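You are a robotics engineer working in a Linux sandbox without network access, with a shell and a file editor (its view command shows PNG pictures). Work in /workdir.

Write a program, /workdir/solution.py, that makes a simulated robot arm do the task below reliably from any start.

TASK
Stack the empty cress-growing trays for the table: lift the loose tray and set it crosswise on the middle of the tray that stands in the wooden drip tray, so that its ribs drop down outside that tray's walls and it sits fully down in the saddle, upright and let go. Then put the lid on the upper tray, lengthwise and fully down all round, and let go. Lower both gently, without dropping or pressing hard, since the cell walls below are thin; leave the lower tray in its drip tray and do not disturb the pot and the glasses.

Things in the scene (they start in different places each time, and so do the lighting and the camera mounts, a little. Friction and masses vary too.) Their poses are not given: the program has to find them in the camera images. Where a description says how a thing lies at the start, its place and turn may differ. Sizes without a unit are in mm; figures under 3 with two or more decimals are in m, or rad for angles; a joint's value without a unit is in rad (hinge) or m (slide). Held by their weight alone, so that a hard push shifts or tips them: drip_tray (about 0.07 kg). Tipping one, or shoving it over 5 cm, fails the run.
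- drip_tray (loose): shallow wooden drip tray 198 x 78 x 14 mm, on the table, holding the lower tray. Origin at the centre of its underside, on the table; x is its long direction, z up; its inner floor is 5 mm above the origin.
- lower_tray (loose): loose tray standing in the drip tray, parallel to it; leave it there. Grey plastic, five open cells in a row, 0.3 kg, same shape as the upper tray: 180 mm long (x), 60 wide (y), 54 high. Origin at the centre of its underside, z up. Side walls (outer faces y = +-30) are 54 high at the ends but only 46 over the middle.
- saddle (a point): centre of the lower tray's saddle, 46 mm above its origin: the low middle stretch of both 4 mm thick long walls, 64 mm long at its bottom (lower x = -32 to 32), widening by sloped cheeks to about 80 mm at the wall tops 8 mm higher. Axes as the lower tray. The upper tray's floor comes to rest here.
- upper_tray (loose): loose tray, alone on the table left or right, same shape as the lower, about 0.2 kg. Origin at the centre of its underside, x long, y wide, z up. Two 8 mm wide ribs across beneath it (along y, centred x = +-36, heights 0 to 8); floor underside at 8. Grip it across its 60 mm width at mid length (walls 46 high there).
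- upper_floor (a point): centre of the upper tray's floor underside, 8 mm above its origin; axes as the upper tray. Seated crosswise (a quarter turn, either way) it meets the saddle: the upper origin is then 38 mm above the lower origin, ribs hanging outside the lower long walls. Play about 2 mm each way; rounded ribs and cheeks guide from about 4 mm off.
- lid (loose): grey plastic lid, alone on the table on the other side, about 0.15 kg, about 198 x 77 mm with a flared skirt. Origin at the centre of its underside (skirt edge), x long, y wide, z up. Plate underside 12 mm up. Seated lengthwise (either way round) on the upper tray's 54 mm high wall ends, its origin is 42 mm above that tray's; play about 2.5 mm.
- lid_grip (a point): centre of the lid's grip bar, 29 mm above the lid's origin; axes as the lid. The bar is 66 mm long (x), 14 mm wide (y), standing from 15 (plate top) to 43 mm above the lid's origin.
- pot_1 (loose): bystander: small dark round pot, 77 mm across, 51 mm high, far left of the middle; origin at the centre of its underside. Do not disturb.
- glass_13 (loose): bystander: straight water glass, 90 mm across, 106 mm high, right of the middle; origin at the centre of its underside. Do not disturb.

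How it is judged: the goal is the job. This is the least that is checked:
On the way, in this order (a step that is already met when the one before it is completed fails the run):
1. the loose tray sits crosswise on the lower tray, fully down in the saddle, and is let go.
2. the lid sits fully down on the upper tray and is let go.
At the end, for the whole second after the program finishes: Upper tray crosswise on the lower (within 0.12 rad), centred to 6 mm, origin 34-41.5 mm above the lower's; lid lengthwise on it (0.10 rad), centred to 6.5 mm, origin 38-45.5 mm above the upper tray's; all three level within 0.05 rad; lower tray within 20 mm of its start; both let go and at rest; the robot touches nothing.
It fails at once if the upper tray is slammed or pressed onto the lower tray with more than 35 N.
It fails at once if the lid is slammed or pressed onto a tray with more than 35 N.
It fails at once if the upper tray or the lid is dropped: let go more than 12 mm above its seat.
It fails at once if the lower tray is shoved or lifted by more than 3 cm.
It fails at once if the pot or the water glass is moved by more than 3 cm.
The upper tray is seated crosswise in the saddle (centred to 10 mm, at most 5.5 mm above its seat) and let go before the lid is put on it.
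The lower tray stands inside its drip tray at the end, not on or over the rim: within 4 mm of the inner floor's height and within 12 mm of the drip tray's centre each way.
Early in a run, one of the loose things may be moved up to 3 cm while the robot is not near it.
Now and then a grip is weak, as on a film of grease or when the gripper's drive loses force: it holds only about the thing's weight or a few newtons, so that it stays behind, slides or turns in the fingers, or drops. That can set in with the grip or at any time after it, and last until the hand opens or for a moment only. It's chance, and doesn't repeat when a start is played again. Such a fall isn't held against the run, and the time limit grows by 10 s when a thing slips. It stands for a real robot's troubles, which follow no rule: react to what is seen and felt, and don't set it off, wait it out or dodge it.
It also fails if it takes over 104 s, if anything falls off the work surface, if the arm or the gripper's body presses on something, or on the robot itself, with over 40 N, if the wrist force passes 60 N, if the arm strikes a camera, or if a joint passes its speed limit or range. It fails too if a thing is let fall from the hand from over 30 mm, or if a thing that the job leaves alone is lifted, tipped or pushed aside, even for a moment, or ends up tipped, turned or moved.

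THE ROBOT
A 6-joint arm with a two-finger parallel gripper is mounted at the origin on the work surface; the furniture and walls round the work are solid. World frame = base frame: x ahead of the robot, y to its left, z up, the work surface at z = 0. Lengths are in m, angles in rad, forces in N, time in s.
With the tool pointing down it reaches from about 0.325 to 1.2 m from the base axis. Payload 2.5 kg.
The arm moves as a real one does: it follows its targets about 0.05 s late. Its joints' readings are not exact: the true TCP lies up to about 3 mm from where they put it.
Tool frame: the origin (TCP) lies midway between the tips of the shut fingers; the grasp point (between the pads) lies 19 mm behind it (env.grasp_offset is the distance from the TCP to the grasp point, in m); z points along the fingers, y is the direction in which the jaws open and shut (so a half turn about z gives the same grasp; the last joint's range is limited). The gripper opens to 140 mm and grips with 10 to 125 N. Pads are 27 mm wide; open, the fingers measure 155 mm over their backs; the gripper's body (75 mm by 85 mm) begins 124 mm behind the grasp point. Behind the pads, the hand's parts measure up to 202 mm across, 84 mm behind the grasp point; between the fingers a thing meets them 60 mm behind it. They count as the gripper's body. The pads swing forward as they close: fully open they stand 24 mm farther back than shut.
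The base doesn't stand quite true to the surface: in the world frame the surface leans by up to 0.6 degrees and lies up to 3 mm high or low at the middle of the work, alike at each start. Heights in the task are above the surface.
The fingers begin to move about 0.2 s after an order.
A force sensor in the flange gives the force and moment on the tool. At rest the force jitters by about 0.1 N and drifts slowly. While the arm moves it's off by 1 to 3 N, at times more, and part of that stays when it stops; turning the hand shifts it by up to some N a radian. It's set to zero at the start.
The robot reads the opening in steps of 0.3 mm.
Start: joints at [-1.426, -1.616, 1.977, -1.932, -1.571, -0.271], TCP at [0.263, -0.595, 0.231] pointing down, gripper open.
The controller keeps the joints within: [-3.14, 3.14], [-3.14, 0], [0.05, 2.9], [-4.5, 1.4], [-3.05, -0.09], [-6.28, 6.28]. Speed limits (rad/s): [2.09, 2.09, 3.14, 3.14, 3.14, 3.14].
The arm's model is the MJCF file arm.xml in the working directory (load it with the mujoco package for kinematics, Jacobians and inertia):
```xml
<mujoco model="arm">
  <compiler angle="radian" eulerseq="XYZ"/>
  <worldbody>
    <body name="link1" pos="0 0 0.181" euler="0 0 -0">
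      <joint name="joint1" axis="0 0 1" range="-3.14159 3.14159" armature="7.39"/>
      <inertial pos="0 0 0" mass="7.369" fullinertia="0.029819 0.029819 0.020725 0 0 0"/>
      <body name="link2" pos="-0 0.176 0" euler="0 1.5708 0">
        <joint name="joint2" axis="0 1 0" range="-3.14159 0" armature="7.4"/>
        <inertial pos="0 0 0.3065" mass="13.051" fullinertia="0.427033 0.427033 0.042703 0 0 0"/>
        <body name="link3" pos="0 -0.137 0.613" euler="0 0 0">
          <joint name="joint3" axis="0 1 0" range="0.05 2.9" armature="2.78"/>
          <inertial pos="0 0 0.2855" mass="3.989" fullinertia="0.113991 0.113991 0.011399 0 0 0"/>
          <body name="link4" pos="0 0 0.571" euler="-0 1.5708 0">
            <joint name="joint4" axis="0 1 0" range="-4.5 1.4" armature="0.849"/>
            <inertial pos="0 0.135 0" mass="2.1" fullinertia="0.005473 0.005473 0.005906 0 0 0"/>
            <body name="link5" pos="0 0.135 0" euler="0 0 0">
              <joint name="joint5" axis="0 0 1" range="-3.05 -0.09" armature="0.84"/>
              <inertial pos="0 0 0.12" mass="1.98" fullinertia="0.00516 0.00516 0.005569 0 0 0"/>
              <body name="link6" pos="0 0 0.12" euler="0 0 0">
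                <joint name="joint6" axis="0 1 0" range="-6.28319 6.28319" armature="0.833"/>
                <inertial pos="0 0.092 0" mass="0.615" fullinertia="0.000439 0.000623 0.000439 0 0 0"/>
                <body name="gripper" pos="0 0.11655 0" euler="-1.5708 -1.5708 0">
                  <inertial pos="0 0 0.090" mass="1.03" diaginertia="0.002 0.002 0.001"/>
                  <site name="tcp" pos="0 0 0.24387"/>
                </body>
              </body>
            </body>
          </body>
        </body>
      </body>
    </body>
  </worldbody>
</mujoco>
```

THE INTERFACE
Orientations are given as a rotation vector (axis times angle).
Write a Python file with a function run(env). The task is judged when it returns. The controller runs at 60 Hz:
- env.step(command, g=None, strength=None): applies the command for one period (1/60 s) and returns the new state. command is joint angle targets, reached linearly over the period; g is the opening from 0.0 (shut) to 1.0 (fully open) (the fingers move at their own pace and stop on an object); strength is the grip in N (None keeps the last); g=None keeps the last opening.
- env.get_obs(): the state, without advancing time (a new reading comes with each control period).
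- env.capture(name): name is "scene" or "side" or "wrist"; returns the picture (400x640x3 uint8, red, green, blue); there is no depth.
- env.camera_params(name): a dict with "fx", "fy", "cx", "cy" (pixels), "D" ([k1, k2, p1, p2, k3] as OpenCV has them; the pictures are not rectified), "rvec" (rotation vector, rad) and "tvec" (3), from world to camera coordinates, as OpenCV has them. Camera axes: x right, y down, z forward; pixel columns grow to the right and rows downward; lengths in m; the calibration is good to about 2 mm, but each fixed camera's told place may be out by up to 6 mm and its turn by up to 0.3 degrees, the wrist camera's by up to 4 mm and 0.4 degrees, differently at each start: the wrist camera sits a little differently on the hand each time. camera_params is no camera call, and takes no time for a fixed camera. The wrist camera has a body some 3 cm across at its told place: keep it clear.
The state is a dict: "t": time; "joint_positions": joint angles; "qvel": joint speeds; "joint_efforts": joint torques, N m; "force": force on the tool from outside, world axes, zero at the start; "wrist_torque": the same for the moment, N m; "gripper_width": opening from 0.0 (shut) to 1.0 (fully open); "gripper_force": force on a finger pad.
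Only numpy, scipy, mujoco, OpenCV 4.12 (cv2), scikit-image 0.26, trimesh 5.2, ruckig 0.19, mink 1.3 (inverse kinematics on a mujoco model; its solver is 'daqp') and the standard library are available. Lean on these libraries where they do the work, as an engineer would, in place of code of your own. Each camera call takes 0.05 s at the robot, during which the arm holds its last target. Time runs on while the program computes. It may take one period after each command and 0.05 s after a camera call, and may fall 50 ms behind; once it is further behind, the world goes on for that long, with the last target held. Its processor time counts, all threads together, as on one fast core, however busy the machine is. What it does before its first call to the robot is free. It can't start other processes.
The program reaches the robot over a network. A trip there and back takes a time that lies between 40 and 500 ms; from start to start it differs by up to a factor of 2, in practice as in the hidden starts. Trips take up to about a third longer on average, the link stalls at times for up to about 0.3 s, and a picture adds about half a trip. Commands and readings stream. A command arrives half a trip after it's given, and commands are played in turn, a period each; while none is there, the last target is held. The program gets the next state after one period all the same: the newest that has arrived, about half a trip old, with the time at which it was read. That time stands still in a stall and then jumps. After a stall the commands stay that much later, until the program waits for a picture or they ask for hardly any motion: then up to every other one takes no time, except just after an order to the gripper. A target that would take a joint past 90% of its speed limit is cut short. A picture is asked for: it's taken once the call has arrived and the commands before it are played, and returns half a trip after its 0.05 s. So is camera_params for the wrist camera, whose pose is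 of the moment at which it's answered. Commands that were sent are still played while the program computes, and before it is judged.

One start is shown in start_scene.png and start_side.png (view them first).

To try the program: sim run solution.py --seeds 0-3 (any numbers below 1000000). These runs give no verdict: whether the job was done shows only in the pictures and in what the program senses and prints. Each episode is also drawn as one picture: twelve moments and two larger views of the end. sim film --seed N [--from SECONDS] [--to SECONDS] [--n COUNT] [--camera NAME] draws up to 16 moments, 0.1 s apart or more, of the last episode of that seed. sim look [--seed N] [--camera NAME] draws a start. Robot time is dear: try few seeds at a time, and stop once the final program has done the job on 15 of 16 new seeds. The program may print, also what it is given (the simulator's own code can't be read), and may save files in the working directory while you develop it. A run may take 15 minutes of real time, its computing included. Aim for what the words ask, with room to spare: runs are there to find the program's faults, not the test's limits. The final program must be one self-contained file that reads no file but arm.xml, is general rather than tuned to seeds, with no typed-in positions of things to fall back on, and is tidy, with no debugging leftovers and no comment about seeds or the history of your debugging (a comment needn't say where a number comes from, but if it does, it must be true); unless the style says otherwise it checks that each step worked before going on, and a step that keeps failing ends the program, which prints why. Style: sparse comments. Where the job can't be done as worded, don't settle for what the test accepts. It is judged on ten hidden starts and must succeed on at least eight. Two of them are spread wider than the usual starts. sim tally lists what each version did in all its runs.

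View /workdir/start_scene.png

View /workdir/start_side.png

```bash
cd /workdir; ls -la; cat arm.xml | head -5; sim --help; nproc; python -V
```

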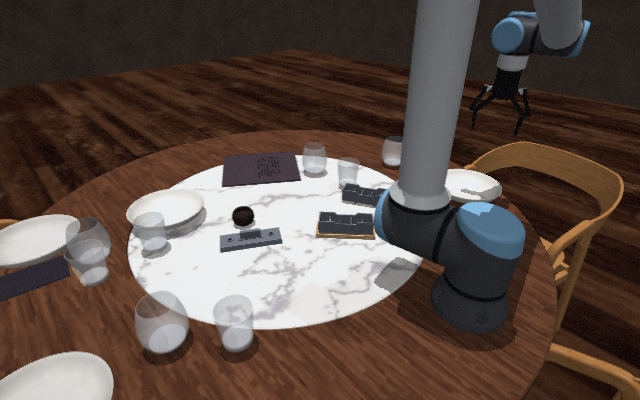

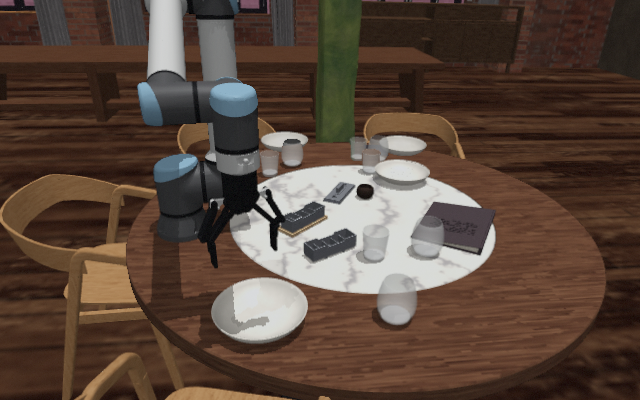

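```text
total 788
drwxr-xr-x  3 agent agent   4096 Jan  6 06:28 .
drwxr-xr-x 23 root  root    4096 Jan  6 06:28 ..
-rw-r--r--  1 agent agent   1916 Jan  1  1970 arm.xml
drwxr-xr-x  2 agent agent   4096 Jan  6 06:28 pics
-rw-r--r--  1 agent agent 424099 Jan  1  1970 start_scene.png
-rw-r--r--  1 agent agent 363919 Jan  1  1970 start_side.png
<mujoco model="arm">
  <compiler angle="radian" eulerseq="XYZ"/>
  <worldbody>
    <body name="link1" pos="0 0 0.181" euler="0 0 -0">
      <joint name="joint1" axis="0 0 1" range="-3.14159 3.14159" armature="7.39"/>
usage: sim [-h] {run,look,film,tally} ...

positional arguments:
  {run,look,film,tally}

options:
  -h, --help            show this help message and exit
4
Python 3.13.15
```

```bash
cd /workdir; for c in run look film tally; do sim $c --help; done; sim look --seed 1; sim look --seed 2 --camera wrist; ls pics
```

```text
usage: sim run [-h] [--seeds SEEDS] [--film] program

positional arguments:
  program

options:
  -h, --help     show this help message and exit
  --seeds SEEDS
  --film
usage: sim look [-h] [--seed SEED] [--camera CAMERA]

options:
  -h, --help       show this help message and exit
  --seed SEED
  --camera CAMERA
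usage: sim film [-h] [--seed SEED] [--from START] [--to STOP] [--n N]
                [--camera CAMERA]

options:
  -h, --help       show this help message and exit
  --seed SEED
  --from START
  --to STOP
  --n N
  --camera CAMERA
usage: sim tally [-h] [program]

positional arguments:
  program

options:
  -h, --help  show this help message and exit
picture: /workdir/pics/look_1.png
picture: /workdir/pics/look_2.png
look_1.png
look_2.png
```

View /workdir/pics/look_1.png

View /workdir/pics/look_2.png

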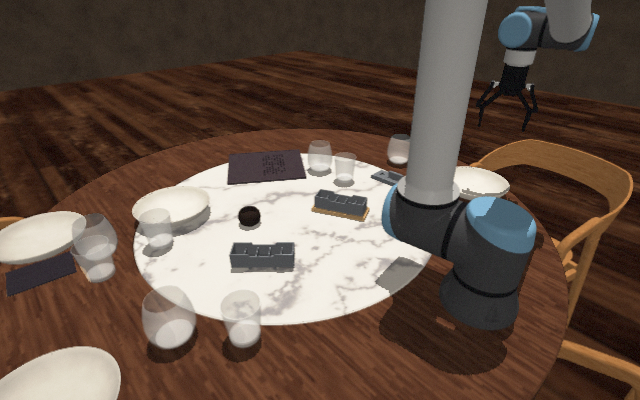

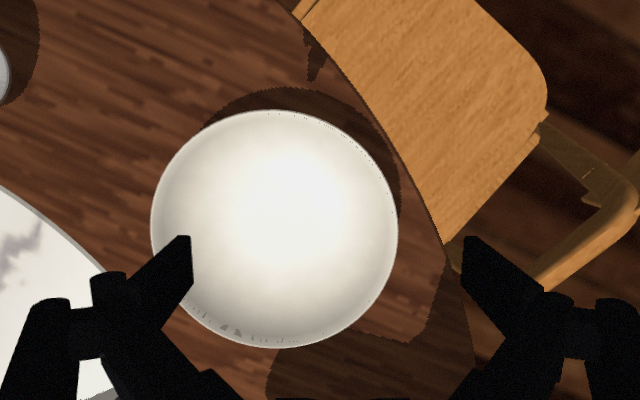

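```bash
cd /workdir; mkdir -p dev data; cat > dev/explore.py <<'E'
import numpy as np, mujoco, cv2, pickle, time
from scipy.spatial.transform import Rotation as Rot
m=mujoco.MjModel.from_xml_path('arm.xml'); d=mujoco.MjData(m)
def fk(q):
    d.qpos[:]=q; mujoco.mj_kinematics(m,d); mujoco.mj_comPos(m,d)
    return d.site_xpos[0].copy(), d.site_xmat[0].reshape(3,3).copy()
def ik(p,R,q):
    q=np.array(q,float)
    for i in range(100):
        pp,RR=fk(q); e=np.r_[p-pp,Rot.from_matrix(R@RR.T).as_rotvec()]
        if np.abs(e).max()<1e-7: break
        J=np.zeros((6,6)); mujoco.mj_jacSite(m,d,J[:3],J[3:],0)
        dq=np.linalg.solve(J,e); q+=dq*min(1,.3/np.abs(dq).max())
    return q
def down(y): return Rot.from_euler('z',y).as_matrix()@np.diag([1.,-1,-1])
def run(env):
    o=env.get_obs(); print(o, env.grasp_offset)
    q=np.array(o['joint_positions']); p,R=fk(q); print(p,R)
    rec=[]
    def snap(n):
        im=env.capture(n); c=env.camera_params(n); o=env.get_obs()
        rec.append((n,im,c,o)); return c
    for n in ['scene','side','wrist']:
        c=snap(n); Rc=Rot.from_rotvec(c['rvec']).as_matrix(); pc=-Rc.T@c['tvec']; print(n,c,pc)
    print('cam in tool',R.T@(pc-p),R.T@Rc.T)
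    def go(p,y,T):
        nonlocal q
        q1=ik(np.array(p),down(y),q); N=int(T*60)
        for i in range(1,N+1):
            s=i/N; s=s**3*(10-15*s+6*s*s); env.step(q+(q1-q)*s)
        q=q1
        for i in range(30): o=env.step(q)
        print(o['t'],q,o['joint_positions']-q,o['force'])
    y0=np.arctan2(R[1,0],R[0,0]); print(y0)
    go([.263,-.595,.35],y0,1)
    for p in [(.5,-.2,.35),(.5,0,.35),(.5,.2,.35)]:
        go(p,0 if abs(y0)<1.6 else np.pi,2); snap('wrist')
    snap('scene'); snap('side')
    pickle.dump(rec,open('data/ex_%d.pkl'%(time.time()),'wb'))
E
sim run dev/explore.py --seeds 0; ls data
```

```text
seed 0: ran (12.9 s)
  peaks (forces smoothed over 0.04 s; joint_speed as a share of its limit): {'wrist_N': 3.23, 'joint_speed': 0.32}
  printed:
    {'t': 0.0, 'joint_positions': array([-1.42602084, -1.61631146,  1.97744002, -1.93189204, -1.57080008,
           -0.2710543 ]), 'qvel': array([ 0.00087743, -0.00041067, -0.00218683, -0.00042138, -0.00190825,
           -0.00031139]), 'joint_efforts': array([-2.72986812e-02, -4.03662738e+01, -4.46347078e+01, -4.28540617e+00,
           -1.37919305e-02,  1.06999624e-02]), 'force': array([0., 0., 0.]), 'wrist_torque': array([-7.11302558e-05, -1.00082542e-03,  6.05409707e-04]), 'gripper_force': 0.0, 'gripper_width': 0.9989642857142856} 0.0188
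    [ 0.26252902 -0.59461136  0.23118692] [[ 4.03952504e-01 -9.14779960e-01 -1.28760212e-05]
     [-9.14779959e-01 -4.03952504e-01  3.77370684e-05]
     [-3.97224149e-05 -3.46525710e-06 -9.99999999e-01]]
    scene {'fx': 358.7088608510854, 'fy': 358.7088608510854, 'cx': 322.10175887474463, 'cy': 201.57221486061204, 'D': array([0.00563448, 0.        , 0.        , 0.        , 0.        ]), 'rvec': array([ 0.9109527 , -2.25879586,  1.26415616]), 'tvec': array([0.36600405, 0.23755266, 0.93654497])} [-0.2313685   0.72941345  0.69421275]
    side {'fx': 449.119170723633, 'fy': 449.119170723633, 'cx': 330.29584415933954, 'cy': 208.2362312422228, 'D': array([-0.02303642,  0.        ,  0.        ,  0.        ,  0.        ]), 'rvec': array([ 2.03609702, -0.17179131,  0.0803499 ]), 'tvec': array([-0.53287626,  0.10429936,  1.64378508])} [ 0.31872925 -1.48527127  0.83020829]
    wrist {'fx': 410.0837740807889, 'fy': 410.0837740807889, 'cx': 313.42542565116645, 'cy': 203.62362592025292, 'D': array([-0.0666648,  0.       ,  0.       ,  0.       ,  0.       ]), 'rvec': array([-0.63544172,  3.01404131,  0.32365915]), 'tvec': array([0.00601401, 0.60742617, 0.59800115])} [ 0.29653788 -0.6567534   0.45535519]
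    cam in tool [ 0.07057536 -0.00600897 -0.22417105] [[-2.35373606e-04 -9.77196430e-01 -2.12337188e-01]
     [ 9.99999933e-01 -2.89172373e-04  2.22309718e-04]
     [-2.78642311e-04 -2.12337121e-01  9.77196433e-01]]
    -1.1549628656659636
    2.35 [-1.42537092 -1.66625332  1.80821354 -1.71276291 -1.57079279 -0.27040438] [ 4.63765276e-06 -8.05242940e-06  8.40808143e-06 -5.05216963e-05
     -1.44651028e-05 -9.87748736e-06] [-0.0561054   0.17488199 -0.51207271]
    4.8333 [-0.7095208  -1.86629768  1.96630417 -1.67080778 -1.57079354 -0.70951713] [-1.98894196e-05  1.30746240e-05  1.85465338e-05  8.71319918e-06
     -1.01123922e-05  1.40721593e-05] [-5.28662093 -2.5488679   0.12362612]
    7.7417 [-0.35543777 -1.93905062  2.01351755 -1.64526933 -1.57079288 -0.35543409] [ 2.06429297e-06 -2.92780746e-05 -2.41458423e-05  8.36762096e-06
     -1.24596079e-05 -1.67128355e-05] [-4.86832163 -2.44397895 -0.17162186]
    10.625 [ 0.05149173 -1.86629819  1.96630507 -1.67081074 -1.57079266  0.05149541] [-6.03627330e-06  8.89121121e-06  4.66960784e-05 -2.13335686e-05
     -1.58499378e-05 -6.56519219e-06] [-5.04157682 -2.46157159  0.0276601 ]
seed 0 drawn, picture: /workdir/pics/film_1_0.png
1 run
ex_1799216980.pkl
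```

```bash
cd /workdir; python -c "
import pickle,glob,cv2,numpy as np
r=pickle.load(open(glob.glob('data/ex*')[0],'rb'))
ims=[x[1][...,::-1] for x in r[3:]]
cv2.imwrite('pics/a.png',np.vstack([np.hstack(ims[:2]),np.hstack(ims[2:4])]))
cv2.imwrite('pics/b.png',cv2.resize(ims[1],None,fx=2.5,fy=2.5,interpolation=cv2.INTER_CUBIC))
"
```

View /workdir/pics/a.png

View /workdir/pics/b.png

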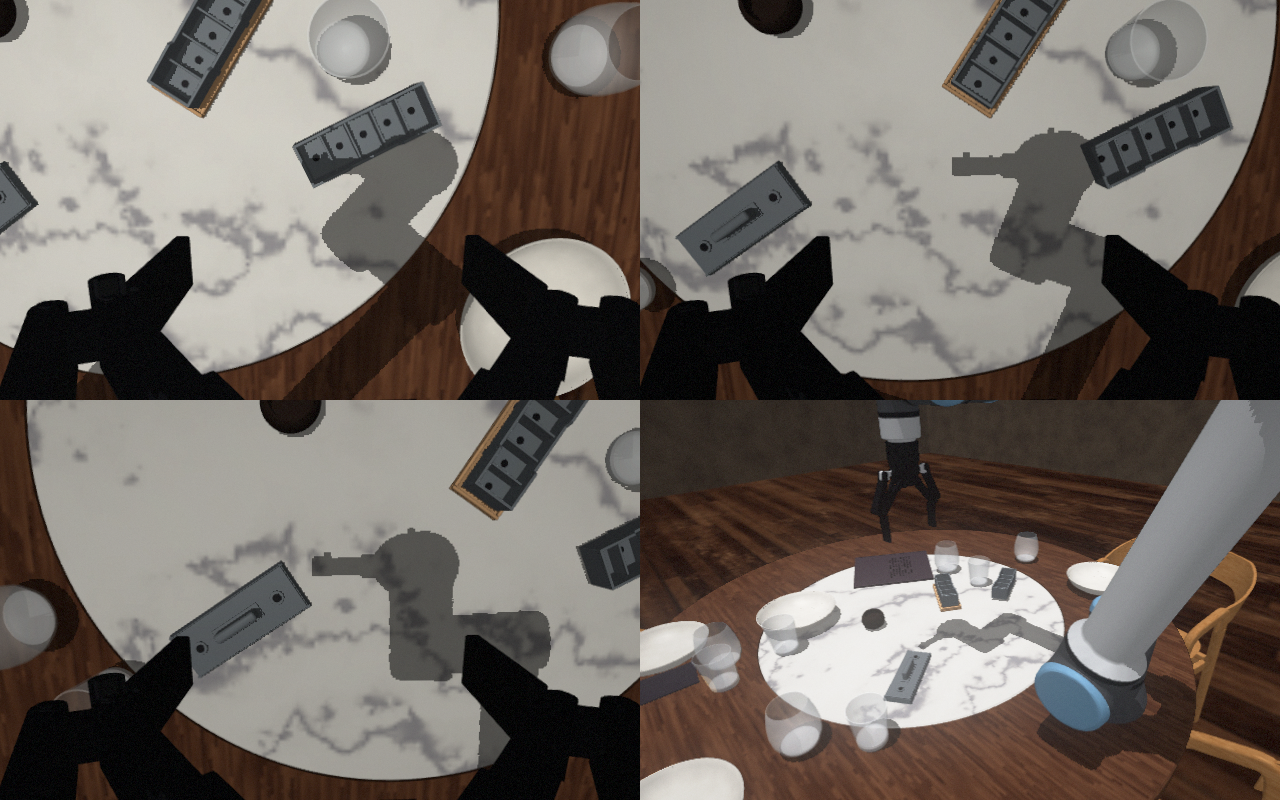

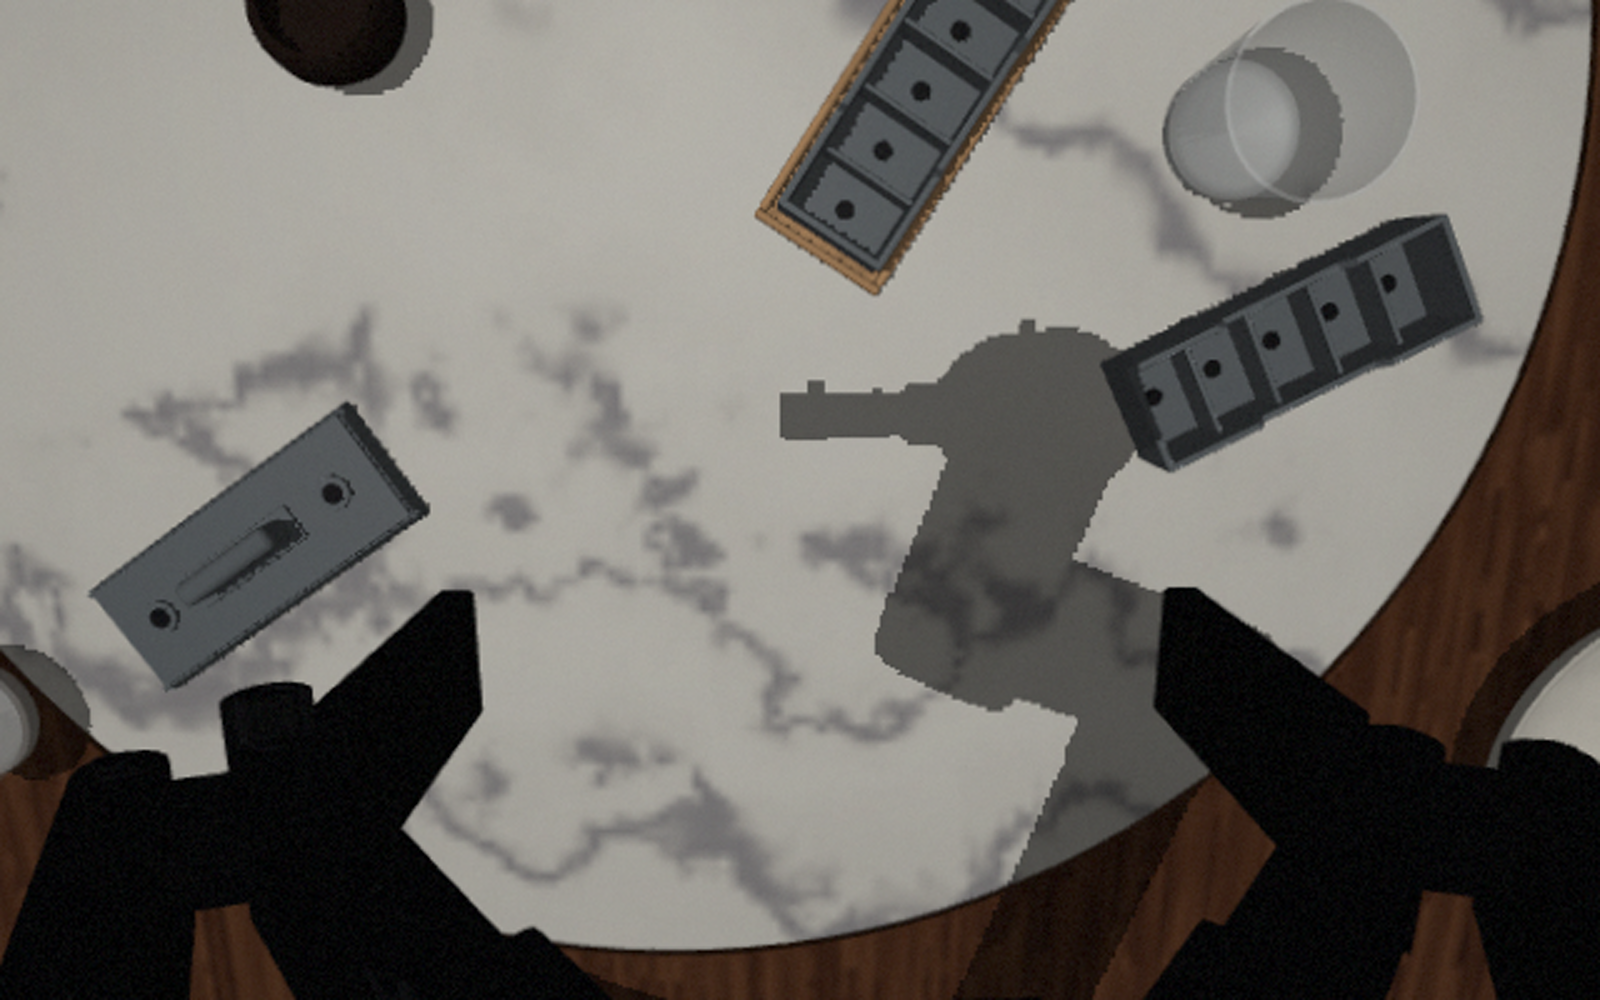

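```bash
cd /workdir; for s in $(seq 10 29); do sim look --seed $s --camera side >/dev/null; cp $(ls -t pics/look_* | head -1) data/side_$s.png; done; python -c "
import pickle,glob,cv2,numpy as np
r=pickle.load(open(glob.glob('data/ex*')[0],'rb'))
ims=[cv2.resize(cv2.imread('data/side_%d.png'%s)[140:310,220:480],None,fx=1.5,fy=1.5) for s in range(10,30)]
cv2.imwrite('pics/a.png',np.vstack([np.hstack(ims[i:i+4]) for i in range(0,20,4)]))
"
```

View /workdir/pics/a.png

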